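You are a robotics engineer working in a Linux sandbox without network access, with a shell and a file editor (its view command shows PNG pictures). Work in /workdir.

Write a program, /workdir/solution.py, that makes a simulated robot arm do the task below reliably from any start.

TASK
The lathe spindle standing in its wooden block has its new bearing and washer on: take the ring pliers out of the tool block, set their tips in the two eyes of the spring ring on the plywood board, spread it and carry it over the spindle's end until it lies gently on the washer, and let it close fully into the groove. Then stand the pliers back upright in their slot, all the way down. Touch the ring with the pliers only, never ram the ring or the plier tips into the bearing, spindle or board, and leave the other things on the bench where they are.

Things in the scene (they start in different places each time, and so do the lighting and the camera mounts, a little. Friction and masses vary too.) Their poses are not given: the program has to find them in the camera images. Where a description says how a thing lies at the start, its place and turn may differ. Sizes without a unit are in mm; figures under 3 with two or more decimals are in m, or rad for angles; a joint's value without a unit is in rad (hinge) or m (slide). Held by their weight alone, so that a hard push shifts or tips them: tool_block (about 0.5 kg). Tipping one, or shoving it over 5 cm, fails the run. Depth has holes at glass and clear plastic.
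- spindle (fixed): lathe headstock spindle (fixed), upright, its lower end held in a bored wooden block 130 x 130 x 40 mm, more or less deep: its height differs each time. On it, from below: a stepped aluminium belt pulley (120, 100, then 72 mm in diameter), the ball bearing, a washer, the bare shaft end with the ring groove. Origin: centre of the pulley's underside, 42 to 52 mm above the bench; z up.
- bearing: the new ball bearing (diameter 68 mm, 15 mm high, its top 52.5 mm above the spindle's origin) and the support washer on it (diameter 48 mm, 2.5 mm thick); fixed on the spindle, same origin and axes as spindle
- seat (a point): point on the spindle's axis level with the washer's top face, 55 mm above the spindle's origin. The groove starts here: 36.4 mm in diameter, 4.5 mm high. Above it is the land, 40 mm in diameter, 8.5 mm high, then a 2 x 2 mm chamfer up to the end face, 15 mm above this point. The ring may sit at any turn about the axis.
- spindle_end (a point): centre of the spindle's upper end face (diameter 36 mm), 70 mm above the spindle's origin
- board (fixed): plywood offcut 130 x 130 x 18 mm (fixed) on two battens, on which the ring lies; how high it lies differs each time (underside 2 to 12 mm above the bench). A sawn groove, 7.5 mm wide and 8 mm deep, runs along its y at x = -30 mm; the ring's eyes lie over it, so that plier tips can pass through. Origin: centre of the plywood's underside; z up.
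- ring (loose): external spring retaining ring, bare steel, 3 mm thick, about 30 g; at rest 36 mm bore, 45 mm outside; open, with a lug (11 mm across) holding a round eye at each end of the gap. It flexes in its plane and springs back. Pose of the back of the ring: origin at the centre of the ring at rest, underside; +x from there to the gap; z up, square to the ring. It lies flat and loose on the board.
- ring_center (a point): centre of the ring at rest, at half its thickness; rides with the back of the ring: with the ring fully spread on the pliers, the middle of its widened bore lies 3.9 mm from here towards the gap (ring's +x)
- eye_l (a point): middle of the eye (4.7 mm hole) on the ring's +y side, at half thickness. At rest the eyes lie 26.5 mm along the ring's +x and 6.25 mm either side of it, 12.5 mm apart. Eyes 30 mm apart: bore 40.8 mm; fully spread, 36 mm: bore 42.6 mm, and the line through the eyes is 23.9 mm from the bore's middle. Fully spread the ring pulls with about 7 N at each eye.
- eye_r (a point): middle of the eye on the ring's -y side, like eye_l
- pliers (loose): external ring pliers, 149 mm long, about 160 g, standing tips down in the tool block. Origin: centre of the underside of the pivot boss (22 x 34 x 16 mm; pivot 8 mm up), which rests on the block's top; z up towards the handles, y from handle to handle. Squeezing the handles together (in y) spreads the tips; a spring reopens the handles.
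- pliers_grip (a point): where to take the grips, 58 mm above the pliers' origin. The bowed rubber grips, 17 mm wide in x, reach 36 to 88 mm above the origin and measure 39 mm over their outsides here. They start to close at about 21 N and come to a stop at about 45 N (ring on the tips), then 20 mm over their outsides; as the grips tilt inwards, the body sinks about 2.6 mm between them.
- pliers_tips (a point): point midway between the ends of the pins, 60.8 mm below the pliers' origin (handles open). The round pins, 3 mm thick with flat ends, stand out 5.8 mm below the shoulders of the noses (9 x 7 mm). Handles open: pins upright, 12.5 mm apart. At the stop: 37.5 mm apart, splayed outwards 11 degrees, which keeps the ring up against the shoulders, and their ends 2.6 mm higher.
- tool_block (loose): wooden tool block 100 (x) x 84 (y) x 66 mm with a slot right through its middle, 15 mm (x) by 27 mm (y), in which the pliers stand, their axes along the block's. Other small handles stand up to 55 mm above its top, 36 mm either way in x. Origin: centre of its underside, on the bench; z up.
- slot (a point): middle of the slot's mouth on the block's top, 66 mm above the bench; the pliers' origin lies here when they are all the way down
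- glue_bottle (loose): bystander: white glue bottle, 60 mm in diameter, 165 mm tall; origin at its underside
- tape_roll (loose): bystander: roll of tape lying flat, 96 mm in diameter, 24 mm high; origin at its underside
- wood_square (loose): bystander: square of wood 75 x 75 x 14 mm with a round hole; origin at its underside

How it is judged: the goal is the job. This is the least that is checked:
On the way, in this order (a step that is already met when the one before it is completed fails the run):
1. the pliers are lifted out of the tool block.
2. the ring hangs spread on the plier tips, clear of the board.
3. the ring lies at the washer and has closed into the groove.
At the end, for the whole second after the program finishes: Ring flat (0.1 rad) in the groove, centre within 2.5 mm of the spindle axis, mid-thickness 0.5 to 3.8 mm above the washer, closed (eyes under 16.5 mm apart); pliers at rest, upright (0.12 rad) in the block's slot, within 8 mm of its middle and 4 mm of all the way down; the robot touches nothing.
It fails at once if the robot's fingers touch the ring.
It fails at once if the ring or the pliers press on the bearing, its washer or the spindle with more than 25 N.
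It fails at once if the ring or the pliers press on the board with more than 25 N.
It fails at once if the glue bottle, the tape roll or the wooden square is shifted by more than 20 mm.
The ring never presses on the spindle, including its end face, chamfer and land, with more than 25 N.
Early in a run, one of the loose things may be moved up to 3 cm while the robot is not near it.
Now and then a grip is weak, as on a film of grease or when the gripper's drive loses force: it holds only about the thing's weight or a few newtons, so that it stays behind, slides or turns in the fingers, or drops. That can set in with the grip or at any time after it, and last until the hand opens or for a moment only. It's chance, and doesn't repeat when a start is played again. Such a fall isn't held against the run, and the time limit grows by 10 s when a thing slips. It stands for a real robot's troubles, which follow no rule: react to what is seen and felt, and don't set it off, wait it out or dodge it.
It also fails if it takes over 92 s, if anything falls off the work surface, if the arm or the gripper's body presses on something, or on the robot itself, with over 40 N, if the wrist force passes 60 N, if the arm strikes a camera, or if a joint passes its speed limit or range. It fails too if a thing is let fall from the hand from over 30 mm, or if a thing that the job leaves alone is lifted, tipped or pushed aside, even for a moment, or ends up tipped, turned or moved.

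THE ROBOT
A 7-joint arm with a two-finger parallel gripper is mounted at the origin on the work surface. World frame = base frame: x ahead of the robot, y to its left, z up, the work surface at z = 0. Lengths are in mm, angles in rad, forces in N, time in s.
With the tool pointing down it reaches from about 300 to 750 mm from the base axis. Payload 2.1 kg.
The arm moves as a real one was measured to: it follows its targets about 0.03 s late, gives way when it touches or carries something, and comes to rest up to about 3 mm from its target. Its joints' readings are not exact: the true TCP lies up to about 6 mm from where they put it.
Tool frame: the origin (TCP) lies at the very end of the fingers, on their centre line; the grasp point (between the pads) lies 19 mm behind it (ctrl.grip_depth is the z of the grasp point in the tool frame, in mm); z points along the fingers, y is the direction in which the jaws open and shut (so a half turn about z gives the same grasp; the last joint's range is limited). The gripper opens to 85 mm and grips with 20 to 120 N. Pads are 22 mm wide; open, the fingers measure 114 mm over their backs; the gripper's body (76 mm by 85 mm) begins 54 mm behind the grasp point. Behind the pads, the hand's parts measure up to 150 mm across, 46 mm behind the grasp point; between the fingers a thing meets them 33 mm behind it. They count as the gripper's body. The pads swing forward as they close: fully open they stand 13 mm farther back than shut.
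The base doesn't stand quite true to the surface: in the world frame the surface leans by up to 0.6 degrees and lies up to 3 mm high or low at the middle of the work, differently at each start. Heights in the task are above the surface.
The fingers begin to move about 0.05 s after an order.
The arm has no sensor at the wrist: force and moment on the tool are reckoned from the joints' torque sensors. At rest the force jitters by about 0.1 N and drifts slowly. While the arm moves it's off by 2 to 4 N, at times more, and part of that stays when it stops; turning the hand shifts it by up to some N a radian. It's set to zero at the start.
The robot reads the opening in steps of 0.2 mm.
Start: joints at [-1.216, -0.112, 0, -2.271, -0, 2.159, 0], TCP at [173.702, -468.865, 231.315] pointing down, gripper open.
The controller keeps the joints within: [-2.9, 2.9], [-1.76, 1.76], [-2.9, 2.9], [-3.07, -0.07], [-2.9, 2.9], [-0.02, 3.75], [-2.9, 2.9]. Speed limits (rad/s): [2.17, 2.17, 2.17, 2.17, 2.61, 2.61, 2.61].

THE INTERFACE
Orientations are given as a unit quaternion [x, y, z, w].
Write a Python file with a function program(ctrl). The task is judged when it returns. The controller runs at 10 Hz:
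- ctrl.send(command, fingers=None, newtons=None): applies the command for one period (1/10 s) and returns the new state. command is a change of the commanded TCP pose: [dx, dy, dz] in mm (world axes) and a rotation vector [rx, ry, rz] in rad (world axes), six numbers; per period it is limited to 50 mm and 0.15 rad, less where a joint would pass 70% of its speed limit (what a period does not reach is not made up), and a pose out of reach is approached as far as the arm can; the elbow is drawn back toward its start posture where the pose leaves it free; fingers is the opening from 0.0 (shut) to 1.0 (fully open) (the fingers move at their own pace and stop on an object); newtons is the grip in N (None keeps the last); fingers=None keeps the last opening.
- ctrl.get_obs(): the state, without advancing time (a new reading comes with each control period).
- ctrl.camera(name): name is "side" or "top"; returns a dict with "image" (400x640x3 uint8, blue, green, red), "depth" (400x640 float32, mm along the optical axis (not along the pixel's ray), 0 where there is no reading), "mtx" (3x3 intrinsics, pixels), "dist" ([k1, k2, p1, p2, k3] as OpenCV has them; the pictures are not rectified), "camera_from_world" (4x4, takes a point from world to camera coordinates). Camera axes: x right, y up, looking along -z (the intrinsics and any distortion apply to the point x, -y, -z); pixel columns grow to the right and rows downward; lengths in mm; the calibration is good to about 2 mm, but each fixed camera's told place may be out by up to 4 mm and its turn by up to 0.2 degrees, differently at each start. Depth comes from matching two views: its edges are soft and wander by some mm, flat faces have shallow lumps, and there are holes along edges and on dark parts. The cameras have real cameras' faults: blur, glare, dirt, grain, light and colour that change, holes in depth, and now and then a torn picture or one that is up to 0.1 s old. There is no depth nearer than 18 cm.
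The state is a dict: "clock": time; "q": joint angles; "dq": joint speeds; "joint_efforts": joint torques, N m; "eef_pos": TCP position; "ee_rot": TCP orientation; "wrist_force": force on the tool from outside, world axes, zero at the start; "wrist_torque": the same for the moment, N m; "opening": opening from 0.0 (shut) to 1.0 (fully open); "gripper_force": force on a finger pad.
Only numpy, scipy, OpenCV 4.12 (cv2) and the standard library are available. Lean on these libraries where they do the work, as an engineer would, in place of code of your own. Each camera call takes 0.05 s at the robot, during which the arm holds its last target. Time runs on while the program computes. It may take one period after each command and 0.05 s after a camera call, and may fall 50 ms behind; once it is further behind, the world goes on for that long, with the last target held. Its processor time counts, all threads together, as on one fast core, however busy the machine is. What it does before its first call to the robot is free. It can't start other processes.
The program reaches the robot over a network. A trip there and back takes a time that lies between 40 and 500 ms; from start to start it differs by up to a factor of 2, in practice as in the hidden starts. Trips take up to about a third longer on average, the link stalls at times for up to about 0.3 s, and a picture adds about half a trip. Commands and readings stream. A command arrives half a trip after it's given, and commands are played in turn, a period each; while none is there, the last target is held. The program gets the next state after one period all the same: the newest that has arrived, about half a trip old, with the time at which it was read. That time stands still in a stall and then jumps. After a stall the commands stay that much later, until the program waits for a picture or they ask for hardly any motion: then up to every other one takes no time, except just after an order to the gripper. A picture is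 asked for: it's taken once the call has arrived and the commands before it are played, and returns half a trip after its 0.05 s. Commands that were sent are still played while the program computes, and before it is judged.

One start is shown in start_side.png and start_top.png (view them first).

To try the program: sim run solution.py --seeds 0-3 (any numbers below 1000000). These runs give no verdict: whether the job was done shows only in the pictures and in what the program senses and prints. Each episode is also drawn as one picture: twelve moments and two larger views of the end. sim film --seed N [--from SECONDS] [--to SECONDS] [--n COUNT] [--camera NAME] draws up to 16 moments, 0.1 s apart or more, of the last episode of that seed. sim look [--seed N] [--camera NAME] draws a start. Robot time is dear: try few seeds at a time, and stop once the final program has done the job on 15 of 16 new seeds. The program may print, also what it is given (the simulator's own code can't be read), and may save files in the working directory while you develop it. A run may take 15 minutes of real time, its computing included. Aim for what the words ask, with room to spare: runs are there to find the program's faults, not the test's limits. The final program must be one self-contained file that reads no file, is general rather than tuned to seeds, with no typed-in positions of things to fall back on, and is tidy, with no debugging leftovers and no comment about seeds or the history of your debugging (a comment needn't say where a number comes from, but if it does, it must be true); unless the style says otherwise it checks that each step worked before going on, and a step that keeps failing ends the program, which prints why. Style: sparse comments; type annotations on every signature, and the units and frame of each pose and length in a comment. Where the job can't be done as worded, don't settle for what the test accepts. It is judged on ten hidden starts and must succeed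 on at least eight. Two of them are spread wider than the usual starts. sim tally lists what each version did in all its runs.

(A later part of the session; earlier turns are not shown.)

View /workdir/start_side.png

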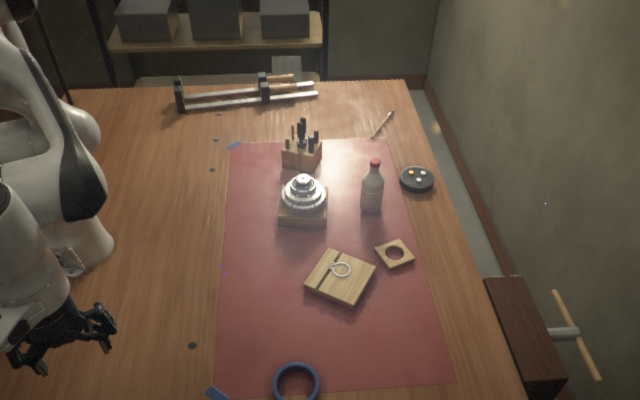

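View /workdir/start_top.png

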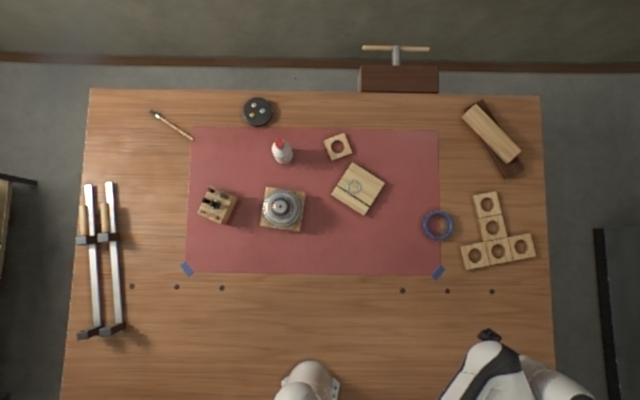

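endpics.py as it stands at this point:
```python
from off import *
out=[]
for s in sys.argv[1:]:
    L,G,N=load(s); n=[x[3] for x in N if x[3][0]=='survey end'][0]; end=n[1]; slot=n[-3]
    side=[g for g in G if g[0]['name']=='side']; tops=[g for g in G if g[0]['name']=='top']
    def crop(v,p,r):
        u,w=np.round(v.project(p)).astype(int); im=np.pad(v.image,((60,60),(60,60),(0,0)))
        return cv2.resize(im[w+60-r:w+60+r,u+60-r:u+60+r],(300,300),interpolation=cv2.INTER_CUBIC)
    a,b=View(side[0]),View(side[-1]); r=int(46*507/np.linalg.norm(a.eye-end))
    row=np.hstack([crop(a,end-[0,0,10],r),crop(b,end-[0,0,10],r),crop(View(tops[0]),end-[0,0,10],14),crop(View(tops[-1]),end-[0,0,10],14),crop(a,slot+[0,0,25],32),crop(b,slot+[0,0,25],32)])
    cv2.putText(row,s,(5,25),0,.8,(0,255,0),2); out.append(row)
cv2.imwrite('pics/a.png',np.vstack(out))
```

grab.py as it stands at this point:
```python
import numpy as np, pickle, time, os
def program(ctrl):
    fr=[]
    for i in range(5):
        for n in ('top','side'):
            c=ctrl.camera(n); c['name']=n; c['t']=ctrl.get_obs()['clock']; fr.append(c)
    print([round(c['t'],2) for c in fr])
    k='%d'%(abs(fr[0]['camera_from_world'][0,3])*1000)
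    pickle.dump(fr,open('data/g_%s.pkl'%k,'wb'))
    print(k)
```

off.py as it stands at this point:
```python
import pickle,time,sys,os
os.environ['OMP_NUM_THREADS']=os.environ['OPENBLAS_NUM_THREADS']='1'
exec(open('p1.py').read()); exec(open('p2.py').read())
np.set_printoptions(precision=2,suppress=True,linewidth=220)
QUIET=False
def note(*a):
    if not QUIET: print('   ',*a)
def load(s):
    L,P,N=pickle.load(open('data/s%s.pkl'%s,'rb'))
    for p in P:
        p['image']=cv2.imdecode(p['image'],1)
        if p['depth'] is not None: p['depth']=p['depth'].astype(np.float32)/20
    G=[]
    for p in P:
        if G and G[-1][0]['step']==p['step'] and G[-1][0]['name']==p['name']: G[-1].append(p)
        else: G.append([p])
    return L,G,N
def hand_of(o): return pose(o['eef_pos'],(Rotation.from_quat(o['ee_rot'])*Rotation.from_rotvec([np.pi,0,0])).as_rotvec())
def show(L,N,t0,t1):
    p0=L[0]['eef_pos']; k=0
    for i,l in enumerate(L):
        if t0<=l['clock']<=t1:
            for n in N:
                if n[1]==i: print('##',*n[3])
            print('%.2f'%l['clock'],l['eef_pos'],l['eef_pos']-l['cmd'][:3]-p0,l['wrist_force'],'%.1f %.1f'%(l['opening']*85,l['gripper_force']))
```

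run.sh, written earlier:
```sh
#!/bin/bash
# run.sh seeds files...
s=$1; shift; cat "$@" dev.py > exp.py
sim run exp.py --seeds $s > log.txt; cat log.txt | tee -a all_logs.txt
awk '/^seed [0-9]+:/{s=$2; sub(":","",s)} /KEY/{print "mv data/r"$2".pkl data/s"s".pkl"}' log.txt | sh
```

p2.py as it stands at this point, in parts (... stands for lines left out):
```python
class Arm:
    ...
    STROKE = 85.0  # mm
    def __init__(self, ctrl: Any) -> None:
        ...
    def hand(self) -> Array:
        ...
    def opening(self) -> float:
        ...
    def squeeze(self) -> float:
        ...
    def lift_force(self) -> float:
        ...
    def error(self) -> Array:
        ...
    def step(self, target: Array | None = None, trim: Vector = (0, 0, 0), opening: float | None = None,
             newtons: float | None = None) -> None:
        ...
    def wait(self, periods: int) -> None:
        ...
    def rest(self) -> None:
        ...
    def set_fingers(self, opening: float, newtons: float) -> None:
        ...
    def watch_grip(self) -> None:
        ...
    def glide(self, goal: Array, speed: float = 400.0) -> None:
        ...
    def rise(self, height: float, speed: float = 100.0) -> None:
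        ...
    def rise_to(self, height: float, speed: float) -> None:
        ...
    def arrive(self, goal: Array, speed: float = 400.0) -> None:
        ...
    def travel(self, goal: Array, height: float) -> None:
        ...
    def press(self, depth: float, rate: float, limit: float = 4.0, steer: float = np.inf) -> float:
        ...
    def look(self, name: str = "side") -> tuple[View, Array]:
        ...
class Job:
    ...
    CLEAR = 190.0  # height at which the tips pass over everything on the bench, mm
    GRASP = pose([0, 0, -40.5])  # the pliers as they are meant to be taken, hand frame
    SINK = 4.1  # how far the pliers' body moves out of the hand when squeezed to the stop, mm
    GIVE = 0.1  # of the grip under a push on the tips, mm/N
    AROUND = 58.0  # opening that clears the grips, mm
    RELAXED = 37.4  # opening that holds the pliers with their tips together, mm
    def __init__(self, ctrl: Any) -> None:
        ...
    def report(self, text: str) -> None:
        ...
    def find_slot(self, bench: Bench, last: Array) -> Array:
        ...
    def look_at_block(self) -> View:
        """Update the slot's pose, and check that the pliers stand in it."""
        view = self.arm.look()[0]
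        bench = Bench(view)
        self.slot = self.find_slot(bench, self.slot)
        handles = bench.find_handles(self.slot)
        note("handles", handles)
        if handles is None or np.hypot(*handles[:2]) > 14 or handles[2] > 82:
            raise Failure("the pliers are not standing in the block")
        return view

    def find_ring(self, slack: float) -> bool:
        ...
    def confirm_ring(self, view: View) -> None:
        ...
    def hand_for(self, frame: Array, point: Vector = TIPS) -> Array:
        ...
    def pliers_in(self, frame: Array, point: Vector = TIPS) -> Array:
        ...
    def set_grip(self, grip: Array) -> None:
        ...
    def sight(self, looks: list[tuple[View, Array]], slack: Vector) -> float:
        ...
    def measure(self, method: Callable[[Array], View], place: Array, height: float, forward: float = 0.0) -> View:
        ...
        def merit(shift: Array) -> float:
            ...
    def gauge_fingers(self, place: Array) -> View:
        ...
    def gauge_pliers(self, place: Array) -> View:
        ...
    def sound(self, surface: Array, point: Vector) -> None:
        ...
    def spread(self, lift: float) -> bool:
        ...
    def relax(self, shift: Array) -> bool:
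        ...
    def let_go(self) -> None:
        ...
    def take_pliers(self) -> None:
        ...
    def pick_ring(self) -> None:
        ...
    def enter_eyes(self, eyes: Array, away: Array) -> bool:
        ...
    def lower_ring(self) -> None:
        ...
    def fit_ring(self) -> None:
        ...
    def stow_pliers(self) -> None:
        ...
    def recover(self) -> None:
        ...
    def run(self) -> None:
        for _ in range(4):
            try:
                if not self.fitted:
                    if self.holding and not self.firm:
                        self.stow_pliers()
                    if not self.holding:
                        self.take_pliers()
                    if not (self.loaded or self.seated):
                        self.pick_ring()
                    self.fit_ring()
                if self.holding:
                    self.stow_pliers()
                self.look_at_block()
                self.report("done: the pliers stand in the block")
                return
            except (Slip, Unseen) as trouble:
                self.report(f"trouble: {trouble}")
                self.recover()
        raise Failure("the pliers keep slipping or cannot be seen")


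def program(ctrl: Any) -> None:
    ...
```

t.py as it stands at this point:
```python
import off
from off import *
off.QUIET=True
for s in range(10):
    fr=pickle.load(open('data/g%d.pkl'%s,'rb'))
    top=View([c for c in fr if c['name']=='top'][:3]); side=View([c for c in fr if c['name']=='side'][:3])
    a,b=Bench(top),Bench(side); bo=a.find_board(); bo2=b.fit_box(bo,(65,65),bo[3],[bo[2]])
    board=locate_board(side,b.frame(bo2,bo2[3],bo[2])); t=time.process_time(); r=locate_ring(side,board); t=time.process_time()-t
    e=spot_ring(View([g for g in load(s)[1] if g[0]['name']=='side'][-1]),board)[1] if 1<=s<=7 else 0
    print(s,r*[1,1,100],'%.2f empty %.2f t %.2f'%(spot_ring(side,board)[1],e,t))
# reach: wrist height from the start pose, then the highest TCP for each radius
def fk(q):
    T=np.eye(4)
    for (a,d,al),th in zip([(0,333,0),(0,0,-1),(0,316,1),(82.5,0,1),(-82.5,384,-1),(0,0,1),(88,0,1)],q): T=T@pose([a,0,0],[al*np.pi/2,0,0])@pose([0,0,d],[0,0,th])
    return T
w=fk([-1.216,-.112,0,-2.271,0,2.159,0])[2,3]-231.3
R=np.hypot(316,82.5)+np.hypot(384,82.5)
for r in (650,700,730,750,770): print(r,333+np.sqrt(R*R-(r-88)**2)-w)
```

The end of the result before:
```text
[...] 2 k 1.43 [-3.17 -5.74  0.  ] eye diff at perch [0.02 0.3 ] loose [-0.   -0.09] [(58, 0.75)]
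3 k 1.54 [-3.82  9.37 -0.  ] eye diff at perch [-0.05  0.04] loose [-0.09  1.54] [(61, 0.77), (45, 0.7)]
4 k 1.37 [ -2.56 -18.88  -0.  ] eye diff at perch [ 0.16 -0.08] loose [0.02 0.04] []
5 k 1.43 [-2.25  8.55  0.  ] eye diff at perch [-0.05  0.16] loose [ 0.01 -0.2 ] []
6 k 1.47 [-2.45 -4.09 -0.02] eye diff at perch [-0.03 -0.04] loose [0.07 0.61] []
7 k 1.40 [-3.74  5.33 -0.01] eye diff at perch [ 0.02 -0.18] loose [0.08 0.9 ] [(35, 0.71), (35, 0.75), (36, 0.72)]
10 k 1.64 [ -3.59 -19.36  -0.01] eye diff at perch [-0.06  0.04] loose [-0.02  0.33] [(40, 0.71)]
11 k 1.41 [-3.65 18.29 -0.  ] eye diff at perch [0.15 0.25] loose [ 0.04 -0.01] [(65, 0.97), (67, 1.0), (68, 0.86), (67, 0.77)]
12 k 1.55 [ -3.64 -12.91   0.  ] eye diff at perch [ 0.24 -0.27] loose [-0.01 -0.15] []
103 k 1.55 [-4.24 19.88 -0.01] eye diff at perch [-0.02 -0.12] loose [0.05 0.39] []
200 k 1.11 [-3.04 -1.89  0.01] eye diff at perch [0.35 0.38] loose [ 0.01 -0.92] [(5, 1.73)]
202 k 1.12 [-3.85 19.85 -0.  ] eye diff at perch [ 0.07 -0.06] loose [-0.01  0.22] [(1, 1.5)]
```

```bash
cd /workdir && sed -i 's/if not (self.loaded or self.seated):/if not self.loaded:/' p2.py && ./run.sh 200,202 p1.py p2.py | grep -v "^ *\[" | grep -v "backdrop\|spot \|spread \[" | cut -c1-170; python3 endpics.py 200 202
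```

View /workdir/pics/a.png

```text
seed 200: ran (69.28 s, 1.87 s of it while the program computed)
  peaks (forces smoothed over 0.04 s; joint_speed as a share of its limit): {'wrist_N': 9.79, 'joint_speed': 0.71}
  printed:
    0.6 plainness 1.801
    0.6 survey end [ 561.55 -320.55  114.47] ring [-3.04 -1.82  0.  ] slot [495.72 125.16  66.52] -0.253 [2.44 4.32 0.35]
    5.3 handles [ 1.04 -3.43 75.65]
    5.3 take [495.94 125.04  66.52] -0.261 [-0.09  6.73  3.72]
    9.8 held 38.054 21.072 [ 0.56 -0.95 -0.99]
     11.7 s: pliers lifted out, grips 38.1 mm apart
    17.8 sight [-0.54 -0.66  4.19] [   0.98   -0.63 -101.3 ] shift [-1.02  1.53  1.95] off [-1.11  8.27  5.67] 2.11
    17.8 plainness 1.601
    17.8 ring again [-2.8  -1.57  0.01]
    20.6 sound 1.286 4.248 [-0.98  9.89  4.38]
    21.9 sight [-0.55 -0.61  4.17] [   0.92   -0.64 -101.3 ] shift [0.12 0.18 0.24] off [-0.86 10.07  4.62] 0.298
    25.4 probe 0 0 [ 0.35  0.14 -2.67] 5.262 4.058
     25.4 s: tips 5.3 mm into the eyes
    27.2 stiffness 1.435
     27.2 s: ring spread
    29.5 board after lift [-36.  39.] 0.553
     29.5 s: ring lifted off the board
    37.2 sight [-0.35  0.18 -0.38] [   0.78   -0.41 -105.39] shift [ 3.01 -1.21 -0.69] off [2.15 8.86 3.93] 3.091
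    40.5 sound -0.014 4.489 [2.15 8.85 3.94]
    45.2 lower 0.5 0 [  0.84  -0.2  -15.58] 14.806 7.69
     45.2 s: ring on the washer, 14.8 mm below the spindle's end
    46.7 release 37.394 23.054 [-24.71  -1.32 -21.92]
     47.0 s: ring closed, grips back at 37.4 mm and 23 N
    55.9 sight [-0.3   1.27  2.3 ] [  -0.46   -0.35 -101.37] shift [-0.36  1.33  1.78] off [-0.45  8.06  5.5 ] 2.905
    55.9 slot again [0.2  0.34 0.  ] -0.007 seen-home [-0.42  0.18 -0.8 ]
    61.2 stow 0 0 [ 0.13  0.18 -0.17] 6.306
    63.2 handles [ 1.03 -4.96 75.14]
     63.2 s: done: the pliers stand in the block
    63.2 END
    KEY 26292
seed 202: ran (68.64 s, 1.9 s of it while the program computed)
  peaks (forces smoothed over 0.04 s; joint_speed as a share of its limit): {'wrist_N': 12.37, 'joint_speed': 0.63}
  printed:
    0.7 plainness 1.527
    0.7 survey end [456.67 -16.93 117.85] ring [-3.86 19.85 -0.  ] slot [ 422.79 -239.79   67.19] 0.294 [ 1.56  3.92 -1.12]
    4.6 handles [-2.51  8.32 74.43]
    4.6 take [ 423.09 -239.64   67.19] 0.289 [3.14 8.93 3.03]
    9.3 held 38.054 20.356 [ 0.87 -0.88 -0.99]
     11.1 s: pliers lifted out, grips 38.1 mm apart
    19.9 sight [ 0.89  0.25 -0.4 ] [  -0.72    1.06 -101.29] shift [-3.22 -0.17 -0.3 ] off [-0.08  8.76  2.73] 4.366
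    19.9 plainness 1.516
    19.9 ring again [-3.73 20.04  0.  ]
    22.7 sound -0.234 5.31 [-0.09  8.48  2.96]
    24.5 sight [ 0.88  0.46 -0.56] [  -0.97    1.04 -101.29] shift [0.32 0.26 0.3 ] off [0.23 8.73 3.27] 0.345
    28.1 probe 0 0 [ 0.82 -0.09 -2.91] 5.41 4.966
     28.1 s: tips 5.4 mm into the eyes
    29.9 stiffness 1.345
     29.9 s: ring spread
    32.2 board after lift [-42.  39.] 0.685
     32.2 s: ring lifted off the board
    38.6 sight [ 0.52  1.81 -0.15] [  -3.01    0.66 -105.38] shift [ 1.45 -0.45 -0.64] off [1.68 8.28 2.63] 1.217
    41.7 sound -1.279 5.718 [1.76 6.94 3.91]
    46.1 lower 0.5 0 [  1.63   0.   -15.09] 14.29 8.032
     46.1 s: ring on the washer, 14.3 mm below the spindle's end
    47.5 release 37.394 22.525 [-24.49  -0.13 -21.59]
     47.8 s: ring closed, grips back at 37.4 mm and 23 N
    55.5 sight [ 0.48  2.98 -3.03] [  -4.11    0.64 -101.33] shift [-0.01 -0.46 -0.39] off [3.13 8.46 2.64] 1.431
    55.5 slot again [-0.67 -0.35  0.  ] -0.0 seen-home [-0.38  0.72  1.38]
    61.1 stow 0 0 [ 0.86 -0.09 -0.1 ] 6.802
    63.2 handles [ 0.2  -1.79 75.43]
     63.2 s: done: the pliers stand in the block
    63.2 END
    KEY 43360
seed 200 drawn, picture: /workdir/pics/film_38_200.png
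seed 202 drawn, picture: /workdir/pics/film_38_202.png
2 run
```

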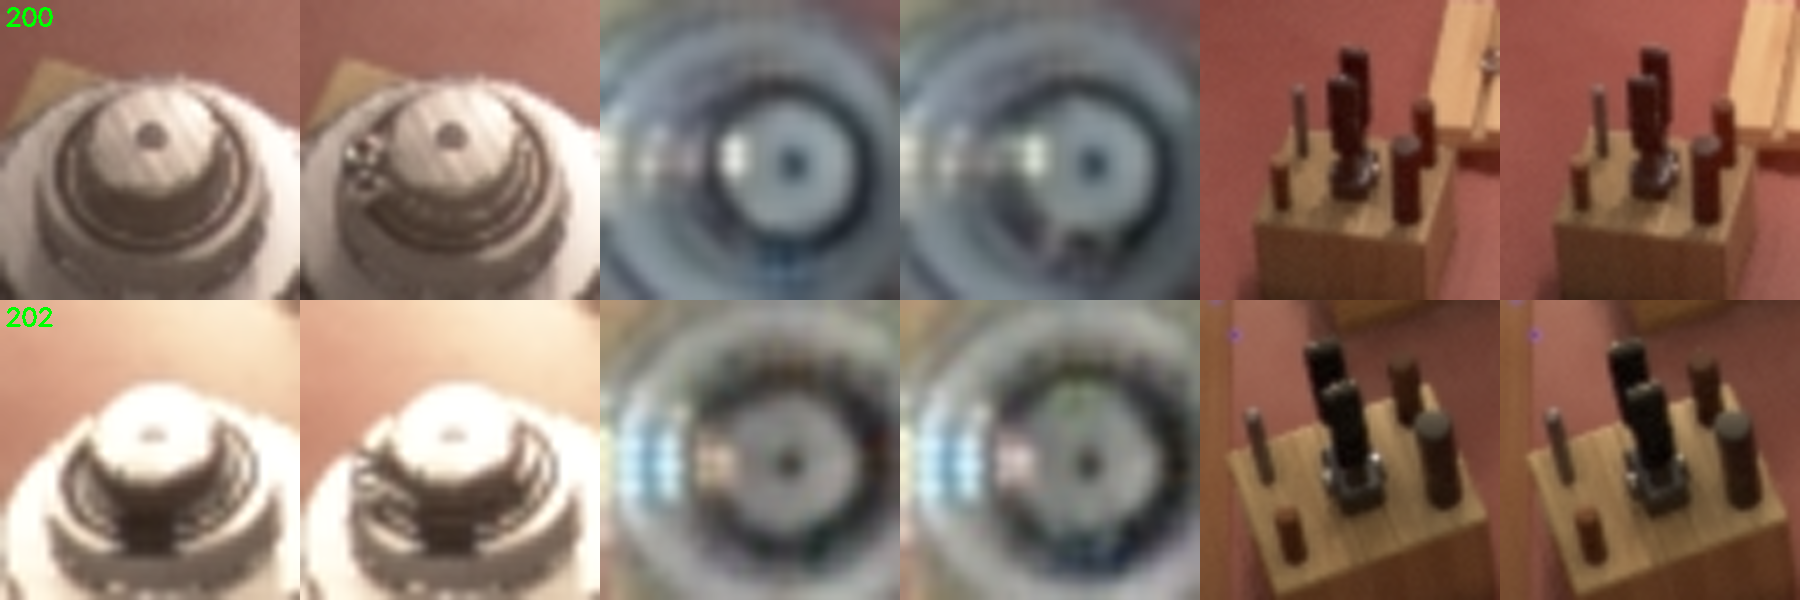

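```bash
cd /workdir && cat > grab.py <<'EOF'
import pickle
def program(ctrl):
    fr=[dict(ctrl.camera(n),name=n) for n in ['top']*3+['side']*6]
    k='%d'%(abs(fr[0]['camera_from_world'][0,3])*1000)
    pickle.dump(fr,open('data/r%s.pkl'%k,'wb')); print('KEY',k)
EOF
sim run grab.py --seeds 300-331 > log.txt; awk '/^seed [0-9]+:/{s=$2; sub(":","",s)} /KEY/{print "mv data/r"$2".pkl data/g"s".pkl"}' log.txt | sh
cat > d9.py <<'EOF'
from off import *
import off; off.QUIET=True
tiles=[]
for sd in range(300,332):
    fr=pickle.load(open('data/g%d.pkl'%sd,'rb')); t,v,v2=View(fr[:3]),View(fr[3:6]),View(fr[6:9])
    class A:
        def __init__(s,c): s.hand=np.eye(4); s.state={'clock':0}
        def look(s,n='side'): return (v if n=='side' else t),None
    off.Arm=A
    try: j=Job(None)
    except Exception as e: print(sd,'FAIL',repr(e)); continue
    ab=Bench(t); b=ab.find_board(); tb=locate_board(t,ab.frame(b,b[3],b[2])); rt=locate_ring(t,tb,AS_LAID)
    sp=ab.find_spindle(); bl=ab.find_block()
    b2=Bench(v2); s2=j.find_slot(b2,j.slot); local=apply(np.linalg.inv(s2),b2.points); n=((np.abs(local[:,:2])<[24,34]).all(1)&(local[:,2]>62)&(local[:,2]<100)).sum()
    mer=[]; off.note=lambda *a: mer.append(a[2]) if a[0]=='backdrop' else 0
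    away=np.cross(UP,j.empty.across(j.board[:3,3])[0])
    for p0,h,f in ((j.slot@pose(150*UP),20,0),(pose(25*away+42*UP)@j.board,70,0),(j.end@pose([-12,0,50]),70,90)): j.measure(lambda p:0,p0,h,f)
    f1=lambda a:np.array2string(np.asarray(a),precision=1) if a is not None else 'None'
    print(sd,'side-top: end',f1(j.end[:2,3]-sp[:2]),'board',f1((j.board-tb)[:2,3]),'slot',f1(j.slot[:2,3]-bl[:2]),'dyaw %.2f %.2f'%(yaw_of(j.board)-yaw_of(tb),yaw_of(j.slot)-bl[2]),'ring',f1(j.ring),f1(rt),'pl %.2f'%spot_ring(v,j.board)[1],'h',n,f1(b2.find_handles(s2)),'bd',np.round(mer).astype(int),'r',[int(np.hypot(*p[:2,3])) for p in (j.slot,j.board,j.end)])
    def crop(p,R,marks):
        r=int(R*507/np.linalg.norm(v.eye-p)); u,w=np.round(v.project(p)).astype(int); im=cv2.resize(np.pad(v.image,((60,60),(60,60),(0,0)))[w+60-r:w+60+r,u+60-r:u+60+r],(200,200),interpolation=cv2.INTER_CUBIC)
        for m in marks: cv2.circle(im,tuple(np.round((v.project(m)-[u-r,w-r]+.5)*100/r).astype(int)),2,(0,255,0),-1)
        return im
    R=j.board@pose([*j.ring[:2],3],j.ring[2]*UP) if j.ring is not None else j.board
    im=np.hstack([crop(R[:3,3],42,apply(R,[[-26.5,6.25,0],[-26.5,-6.25,0],[0,0,0]])),crop(j.end[:3,3]-[0,0,8],42,[j.end[:3,3]])]); cv2.putText(im,str(sd),(3,16),0,.55,(255,0,0),2); tiles.append(im)
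cv2.imwrite('pics/a.png',np.vstack([np.hstack(tiles[i:i+4]) for i in range(0,len(tiles)-3,4)]))
EOF
python3 d9.py
```

View /workdir/pics/a.png

```text
300 side-top: end [ 3.6 -0.2] board [2.9 1.9] slot [ 2.5 -0.8] dyaw -0.01 0.01 ring [ -4.1 -24.9   0. ] [ -3.8 -24.5   0. ] pl 1.97 h 90 [ 3.1 -3.9 74.5] bd [143  98 153] r [457, 691, 524]
301 side-top: end [ 0.3 -0.2] board [-0.6  1.1] slot [-2.8  2.1] dyaw -0.01 0.01 ring [ -3.5 -14.8  -0. ] [ -3.1 -15.2   0. ] pl 1.37 h 149 [ 1.2 -1.  75.8] bd [196 178 179] r [538, 588, 601]
302 side-top: end [-4.1  2.3] board [-2.6  5.1] slot [-3.   2.7] dyaw 0.00 -0.02 ring [-4.6  8.9  0. ] [-3.7  9.4  0. ] pl 2.30 h 87 [-0.7 -2.2 74.5] bd [ 98  98 122] r [712, 648, 488]
303 side-top: end [-6.6  2.2] board [-6.3  6. ] slot [-4.8  3.4] dyaw 0.00 0.01 ring [-4.5 20.6  0. ] [-3.8 22.7 -0. ] pl 2.26 h 137 [ 1.3 -1.6 75.3] bd [159 104 117] r [446, 644, 426]
304 side-top: end [ 1.6 -6.5] board [ 1.6 -6.5] slot [-1.3 -6.9] dyaw -0.01 0.01 ring [-3.7  9.3 -0. ] [-2.8  6.3 -0. ] pl 1.45 h 136 [ 1.  -0.8 75. ] bd [107 165 164] r [621, 585, 645]
305 side-top: end [ -4.4 -10.3] board [-5.4 -6.6] slot [ -6.6 -10.7] dyaw -0.00 -0.03 ring [ -3.4 -19.5   0. ] [ -4.  -17.9  -0. ] pl 1.21 h 146 [ 2.6 -3.  76.5] bd [169 146 157] r [569, 492, 480]
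306 side-top: end [-3.4 -3.1] board [-3.3 -2.2] slot [-4.8 -3.4] dyaw -0.01 -0.02 ring [ -3.1 -20.   -0. ] [ -3.5 -18.9  -0. ] pl 1.89 h 60 [-2.8 -4.5 71.8] bd [129 107  75] r [458, 505, 470]
307 side-top: end [ 1.3 -2. ] board [-0.2  1.6] slot [-0.2  0.5] dyaw -0.01 -0.00 ring [-3.7 15.7  0. ] [-3. 17. -0.] pl 2.14 h 124 [-0.3 -2.6 74.3] bd [ 81 119 151] r [656, 618, 481]
308 side-top: end [-0.3  1.1] board [-0.2 -0.5] slot [0.3 0.3] dyaw 0.01 -0.02 ring [-3.3 14.8  0. ] [-3.5 15.5 -0. ] pl 1.42 h 96 [-1.2  0.2 74.4] bd [200 152 102] r [644, 674, 645]
309 side-top: end [-6.6  4.5] board [-7.4  5.2] slot [-6.8  4.8] dyaw 0.02 -0.01 ring [-2.4  9.5 -0. ] [-3.6  8.8  0. ] pl 1.88 h 118 [-2.8 -2.5 75.1] bd [105 200 113] r [557, 631, 461]
310 side-top: end [-6.1  0.5] board [-4.6 -2.5] slot [-6.7 -3. ] dyaw -0.01 -0.03 ring [ -3.7 -25.7   0. ] [ -3.5 -26.2   0. ] pl 2.07 h 73 [-0.1 -4.9 75.5] bd [130 110  99] r [461, 631, 690]
311 side-top: end [-7.  -0.5] board [-6.6 -0.5] slot [-5.9 -3.5] dyaw -0.00 -0.01 ring [-2.6  6.1  0. ] [-1.9  4.5  0. ] pl 1.57 h 77 [-1.2 -5.4 74.4] bd [188 124 139] r [537, 652, 466]
312 side-top: end [7.1 2.7] board [7.  4.2] slot [4.4 4.1] dyaw 0.00 0.00 ring [-3.  17.3  0. ] [-2.9 18.1 -0. ] pl 1.96 h 102 [ 0.5 -2.1 77.3] bd [104  99 179] r [663, 723, 477]
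313 side-top: end [-5.5 -5.3] board [-3.5 -5.4] slot [-5.  -6.9] dyaw 0.00 -0.05 ring [-4.2 15.4  0. ] [-3. 15.  0.] pl 2.01 h 68 [-0.4 -2.4 74.7] bd [ 41 108 147] r [572, 666, 572]
314 side-top: end [ 0.4 -4.1] board [1.4 2. ] slot [ 0.1 -1.3] dyaw 0.00 0.02 ring [-2.7 11.8  0. ] [-3.3 12.6 -0. ] pl 2.10 h 60 [-0.1  8.  76.3] bd [124 107 116] r [567, 628, 598]
315 side-top: end [6.3 4. ] board [8.1 2.3] slot [6.5 3.5] dyaw -0.00 -0.00 ring [ -3.  -10.1   0. ] [ -3.1 -12.6   0. ] pl 1.74 h 82 [-1.  -4.  73.1] bd [120 142 116] r [692, 529, 686]
316 side-top: end [0.4 2. ] board [0.9 1.5] slot [1.5 0.7] dyaw -0.00 0.02 ring [-4.3 -3.3  0. ] [-3.7 -2.9  0. ] pl 1.94 h 100 [-1.6 -0.2 75.4] bd [ 98 107  75] r [445, 518, 610]
317 side-top: end [-1.   0.5] board [-0.2 -1.3] slot [-1.5  0. ] dyaw -0.00 0.04 ring [ -3.8 -17.    0. ] [ -2.5 -18.5  -0. ] pl 2.10 h 144 [ 0.9 -1.1 76.1] bd [ 65 147 118] r [670, 663, 636]
318 side-top: end [ 3.4 -1.8] board [ 2.7 -0.5] slot [ 2.6 -2.1] dyaw -0.00 0.00 ring [-4.4  7.6  0. ] [-4.5 11.3  0. ] pl 1.53 h 93 [-1.2 -3.5 74.2] bd [168 131 122] r [549, 598, 551]
319 side-top: end [ 2.9 -3.2] board [ 2.9 -2.9] slot [ 3.6 -3.1] dyaw 0.00 0.01 ring [-3.9 -7.8  0. ] [-4.  -6.5 -0. ] pl 1.72 h 104 [-1.8 -2.2 74. ] bd [137 183 120] r [483, 641, 660]
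320 side-top: end [ 2.1 -0.3] board [ 1.1 -0.9] slot [ 0.4 -1.4] dyaw -0.01 0.01 ring [-4.1 11.8 -0. ] [-5.9 11.8 -0. ] pl 2.14 h 105 [-0.4 -2.9 73.8] bd [110  94  67] r [593, 685, 626]
321 side-top: end [ 0.3 -4. ] board [ 0.8 -6.1] slot [-1.2 -8.3] dyaw 0.00 -0.05 ring [-2.8 13.3 -0. ] [-0.7 12.1 -0. ] pl 1.90 h 66 [-0.9 -0.8 76. ] bd [121 102  74] r [577, 543, 657]
322 side-top: end [-2.2  2.4] board [-1.7  1.9] slot [-0.3  0.4] dyaw 0.01 -0.02 ring [-4.  17.2  0. ] [-4.5 17.8  0. ] pl 1.77 h 100 [ 0.  -1.2 73.9] bd [200 159  93] r [567, 651, 560]
323 side-top: end [-2.   2.2] board [-3.5 -0.7] slot [-2.5  2.7] dyaw -0.00 0.01 ring [-3.9 -1.9  0. ] [-3.5 -1.8  0. ] pl 1.87 h 135 [-0.2 -2.8 74.7] bd [105 145 180] r [521, 623, 420]
324 side-top: end [-8.1 -5.3] board [-8.5 -3.1] slot [-9.4 -6.3] dyaw -0.00 -0.05 ring [-5.   1.7  0. ] [-4.4  3.6  0. ] pl 1.94 h 71 [ 0.7 -3.2 75.3] bd [141 142 133] r [558, 660, 609]
325 side-top: end [-2.8  2.3] board [-2.   4.1] slot [-1.5  3. ] dyaw 0.00 0.01 ring [-3.   4.2 -0. ] [-1.6  3.7 -0. ] pl 1.79 h 133 [-0.7 -1.1 75.5] bd [152  78 145] r [540, 581, 646]
326 side-top: end [-1.1 -2.8] board [ 0.8 -2.3] slot [-1.9 -2.1] dyaw -0.00 0.03 ring [-4.7 23.8  0. ] [-5.5 23.2 -0. ] pl 2.15 h 95 [ 1.9 -5.  76. ] bd [86 70 81] r [540, 529, 441]
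327 side-top: end [2.8 4.7] board [2.7 6.8] slot [3.8 3.1] dyaw -0.00 0.02 ring [-4.  -2.3  0. ] [-4.1 -4.1 -0. ] pl 1.67 h 85 [-1.1 -0.3 74.3] bd [134 144 150] r [495, 640, 590]
328 side-top: end [2.7 1.1] board [0.9 5.1] slot [2.1 2.1] dyaw -0.00 0.00 ring [-3.8  2.   0. ] [-4.5  3.3 -0. ] pl 2.36 h 100 [-0.3 -3.7 76. ] bd [107  99 137] r [491, 707, 530]
329 side-top: end [9.6 2. ] board [8.2 8.7] slot [9.6 3.9] dyaw -0.00 0.01 ring [-4.  -4.6 -0. ] [-5.2 -1.9 -0. ] pl 2.27 h 95 [-0.1 -1.4 75.2] bd [154  97 136] r [479, 698, 615]
330 side-top: end [ 2.5 -0.6] board [-0.2  0.4] slot [ 0.2 -0.1] dyaw -0.01 -0.01 ring [-3.5 -1.2 -0. ] [-1.9 -2.   0. ] pl 1.91 h 131 [-0.8 -2.5 75.2] bd [157 153 135] r [559, 484, 672]
331 side-top: end [-3.5 -4.2] board [-1.8  2. ] slot [-0.8  1.4] dyaw 0.00 0.00 ring [-4.4  1.2 -0. ] [-4.4  1.   0. ] pl 1.91 h 94 [ 1.2  2.6 76.2] bd [128 107 100] r [493, 542, 636]
```

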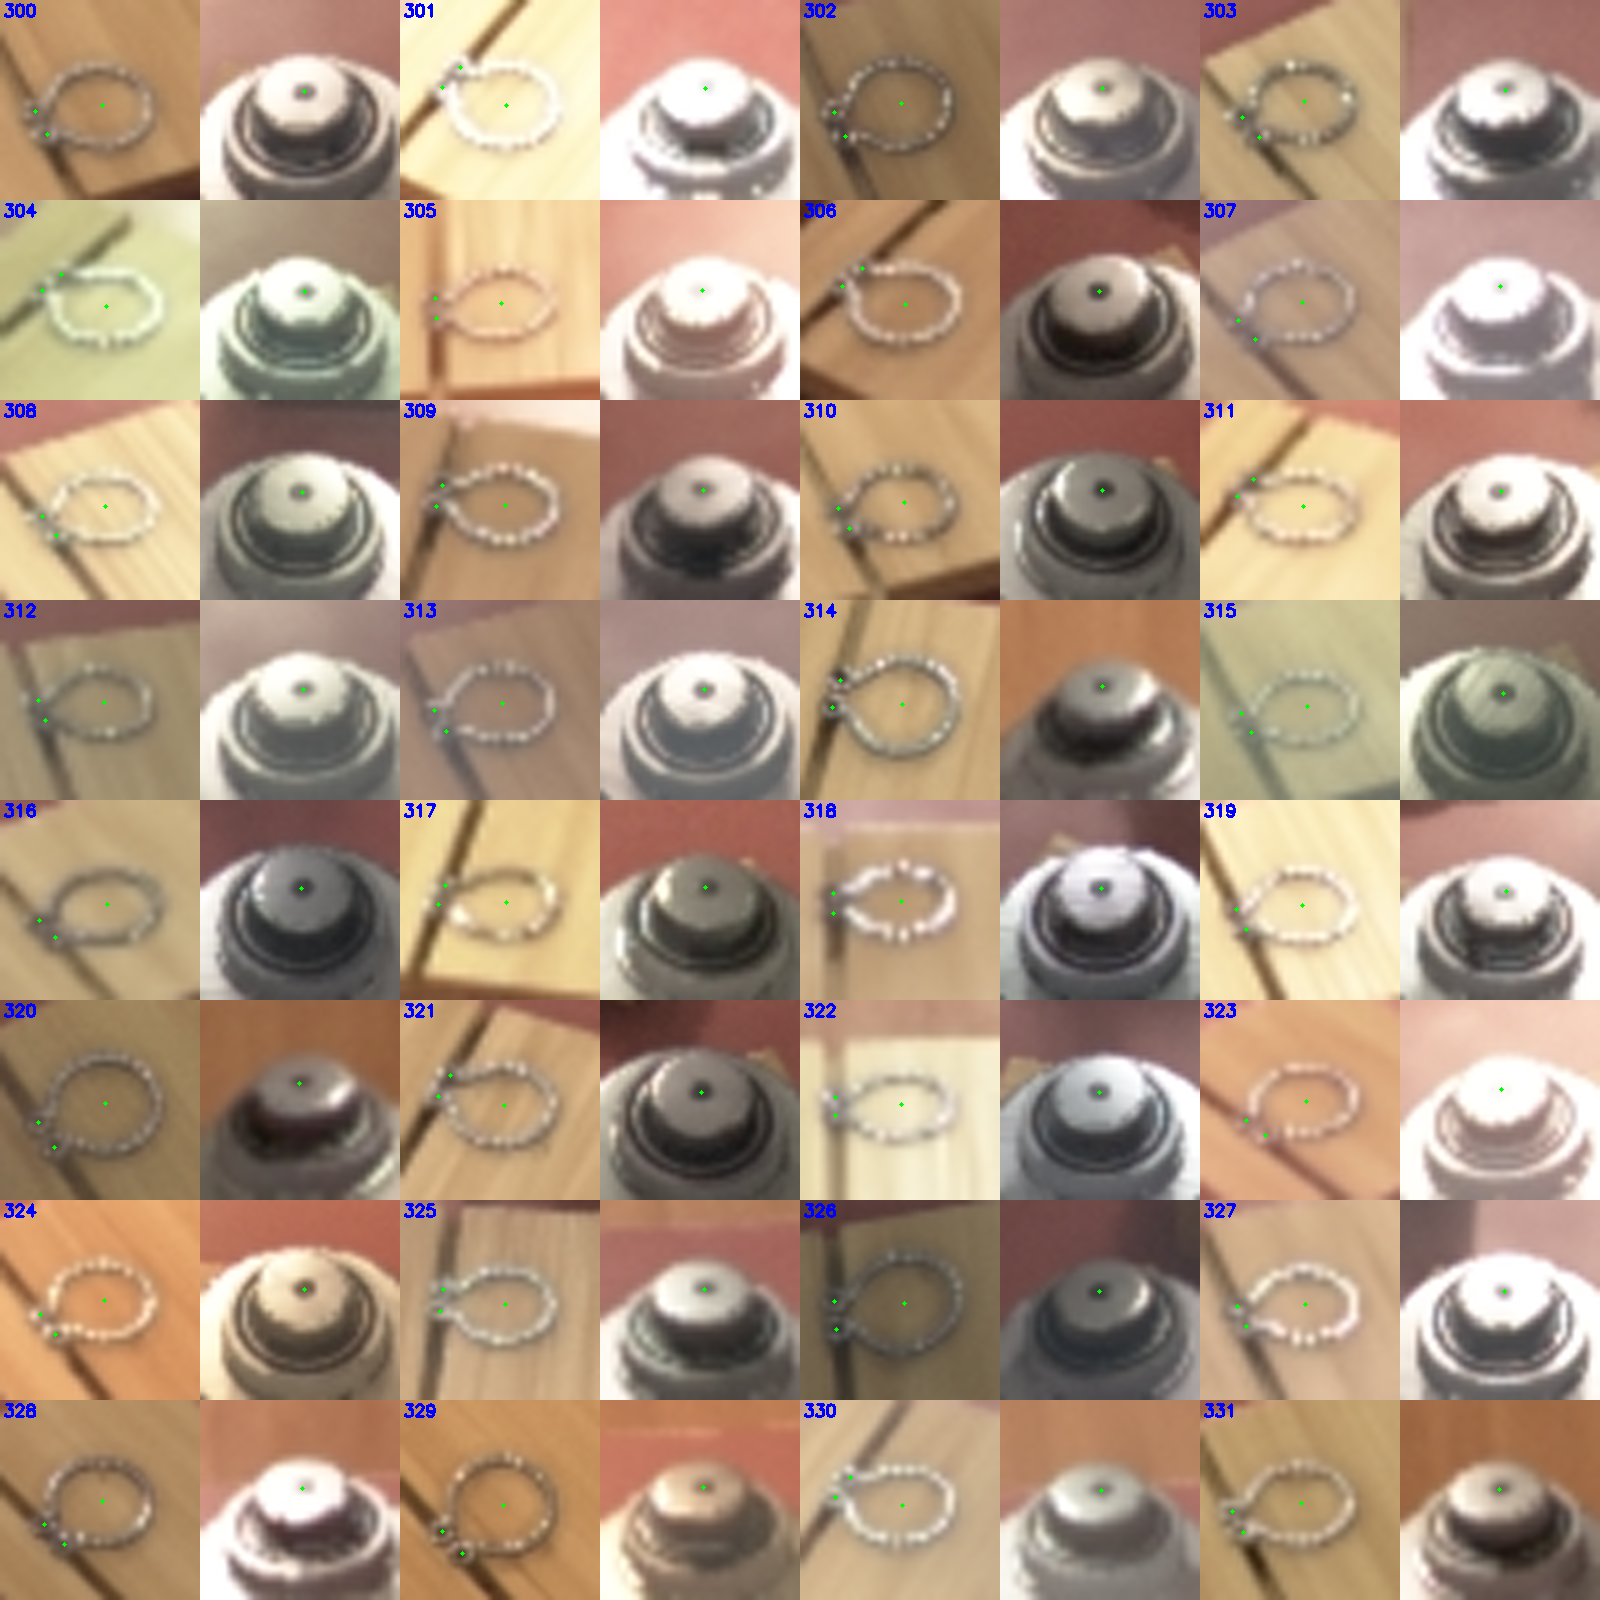

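```bash
cd /workdir && python3 - <<'EOF'
p=open('p2.py').read()
a="if handles is None or np.hypot(*handles[:2]) > 14 or handles[2] > 82:"
assert p.count(a)==1
open('p2.py','w').write(p.replace(a,"if handles is None or (np.abs(handles) > [12, 18, 82]).any():"))
EOF
cat > f6.py <<'EOF'

_init=Job.__init__
def init(s,c):
    _init(s,c); s.ring=s.ring+[0,12,0]
Job.__init__=init
_enter=Job.enter_eyes; _spread=Job.spread; TR=[0]
def enter(s,eyes,away):
    TR[0]+=1
    return _enter(s,eyes@pose([-14,0,0]) if TR[0]==1 else eyes,away)
def spread(s,l):
    r=_spread(s,l)
    if TR[0]==1: s.loaded=r=True
    return r
Job.enter_eyes=enter; Job.spread=spread
EOF
./run.sh 313 p1.py p2.py f6.py | grep -v "^ *\[" | grep -v "spread \[" | cut -c1-170
```

```text
seed 313: stopped at 92.01 s: out of time (92.01 s, 1.3 s of it while the program computed)
  peaks (forces smoothed over 0.04 s; joint_speed as a share of its limit): {'wrist_N': 11.79, 'joint_speed': 0.7}
  printed:
    0.7 plainness 2.008
    0.7 survey end [ 517.96 -243.26  113.56] ring [-4.22 15.36  0.01] slot [479.43 313.73  58.94] -0.291 [-2.48 -3.47 -4.9 ]
    1.2 backdrop [29.98  1.07  0.  ] 40.753 36.374
    6.1 handles [ 0.05 -0.44 74.54]
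    6.1 spot fingers [-2. -5.] 0.822
    6.1 take [479.18 312.61  58.94] -0.276 [-7.92  0.15  0.89]
    10.7 held 38.054 21.746 [ 0.15  0.5  -0.13]
     12.6 s: pliers lifted out, grips 38.1 mm apart
    12.6 backdrop [-14.82   2.34   0.  ] 107.571 107.382
    19.3 spot 3 [ 0. -2.] 0.847
    19.3 sight [ 1.43  0.57 -1.06] [  -0.56    1.71 -101.29] shift [1.92 1.78 2.09] off [-5.99  1.93  2.98] 4.006
    19.3 plainness 1.723
    19.3 ring again [-4.09 15.32  0.  ]
    22.2 plainness 1.99
    22.2 ring afresh [-4.13 15.48  0.  ]
    26.0 sound 2.625 4.719 [-5.62  4.45  0.35]
    27.4 spot 3 [0. 0.] 0.929
    27.4 sight [ 1.42  0.68 -1.09] [  -0.69    1.69 -101.29] shift [ 0.17 -0.1  -0.08] off [-5.45  4.35  0.27] 0.18
    30.5 probe 0 0 [ 0.51 -0.01 -0.81] 3.304 5.079
     30.5 s: tips 3.3 mm into the eyes
    32.3 stiffness 1.18
     32.3 s: no ring felt on the tips
    34.6 board after lift [-5. 15.] 2.026
    34.6 plainness 2.026
    34.6 ring afresh [-4.32 15.45  0.17]
     34.6 s: the ring stayed on the board
    37.6 release 37.394 21.802 [100.34 255.1  -95.61]
    38.9 spot 3 [0. 0.] 0.894
    38.9 sight [ 1.43  0.99 -1.13] [  -1.06    1.7  -101.37] shift [0.21 0.13 0.15] off [-5.25  4.48  0.42] 0.197
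    41.6 probe 0 0 [ 0.27 -0.16  2.33] 0.192 4.791
    43.8 probe 0 1.2 [1.18 0.97 2.17] 0.328 4.972
    46.2 probe 0 -1.2 [-0.1  -1.05  1.67] 0.824 5.038
    48.6 probe 1.1 0 [ 1.18 -0.59  2.24] 0.276 4.848
    51.1 probe -1.1 0 [-0.41  0.56  1.31] 1.274 4.131
    54.1 probe 0 2.4 [ 1.82  1.89 -3.07] 5.608 4.653
     54.1 s: tips 5.6 mm into the eyes
    55.9 stiffness 1.403
     55.9 s: ring spread
    58.3 board after lift [ 23. -39.] 0.493
     58.3 s: ring lifted off the board
    58.3 backdrop [0. 0. 0.] 146.582 146.582
    65.7 spot 3 [1. 0.] 0.912
    65.7 sight [ 1.52  1.3  -1.61] [  -1.53    1.87 -105.38] shift [ 2.31 -0.45 -0.42] off [-2.94  4.03  0.  ] 1.953
    68.7 sound -1.024 4.319 [-2.95  3.25  1.03]
    73.2 lower 0.5 0 [  0.81   0.03 -15.02] 14.317 6.987
     73.2 s: ring on the washer, 14.3 mm below the spindle's end
    74.5 release 37.394 22.737 [-24.98  -0.67 -21.47]
     74.8 s: ring closed, grips back at 37.4 mm and 23 N
    75.7 backdrop [29.98  1.07  0.  ] 47.206 37.164
    85.0 spot 3 [ 0. -1.] 0.598
    85.0 sight [ 1.05  2.19 -0.39] [  -2.62    1.25 -101.35] shift [-0.16  0.6   0.92] off [-8.08  0.75  1.81] 1.724
    85.0 slot again [ 0.37  1.66 -0.  ] -0.038 seen-home [-0.14 -1.9  -0.8 ]
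    90.9 stow 0 0 [-0.71  0.9  -0.29] 9.619
    KEY 31738
seed 313 drawn, picture: /workdir/pics/film_71_313.png
1 run
```

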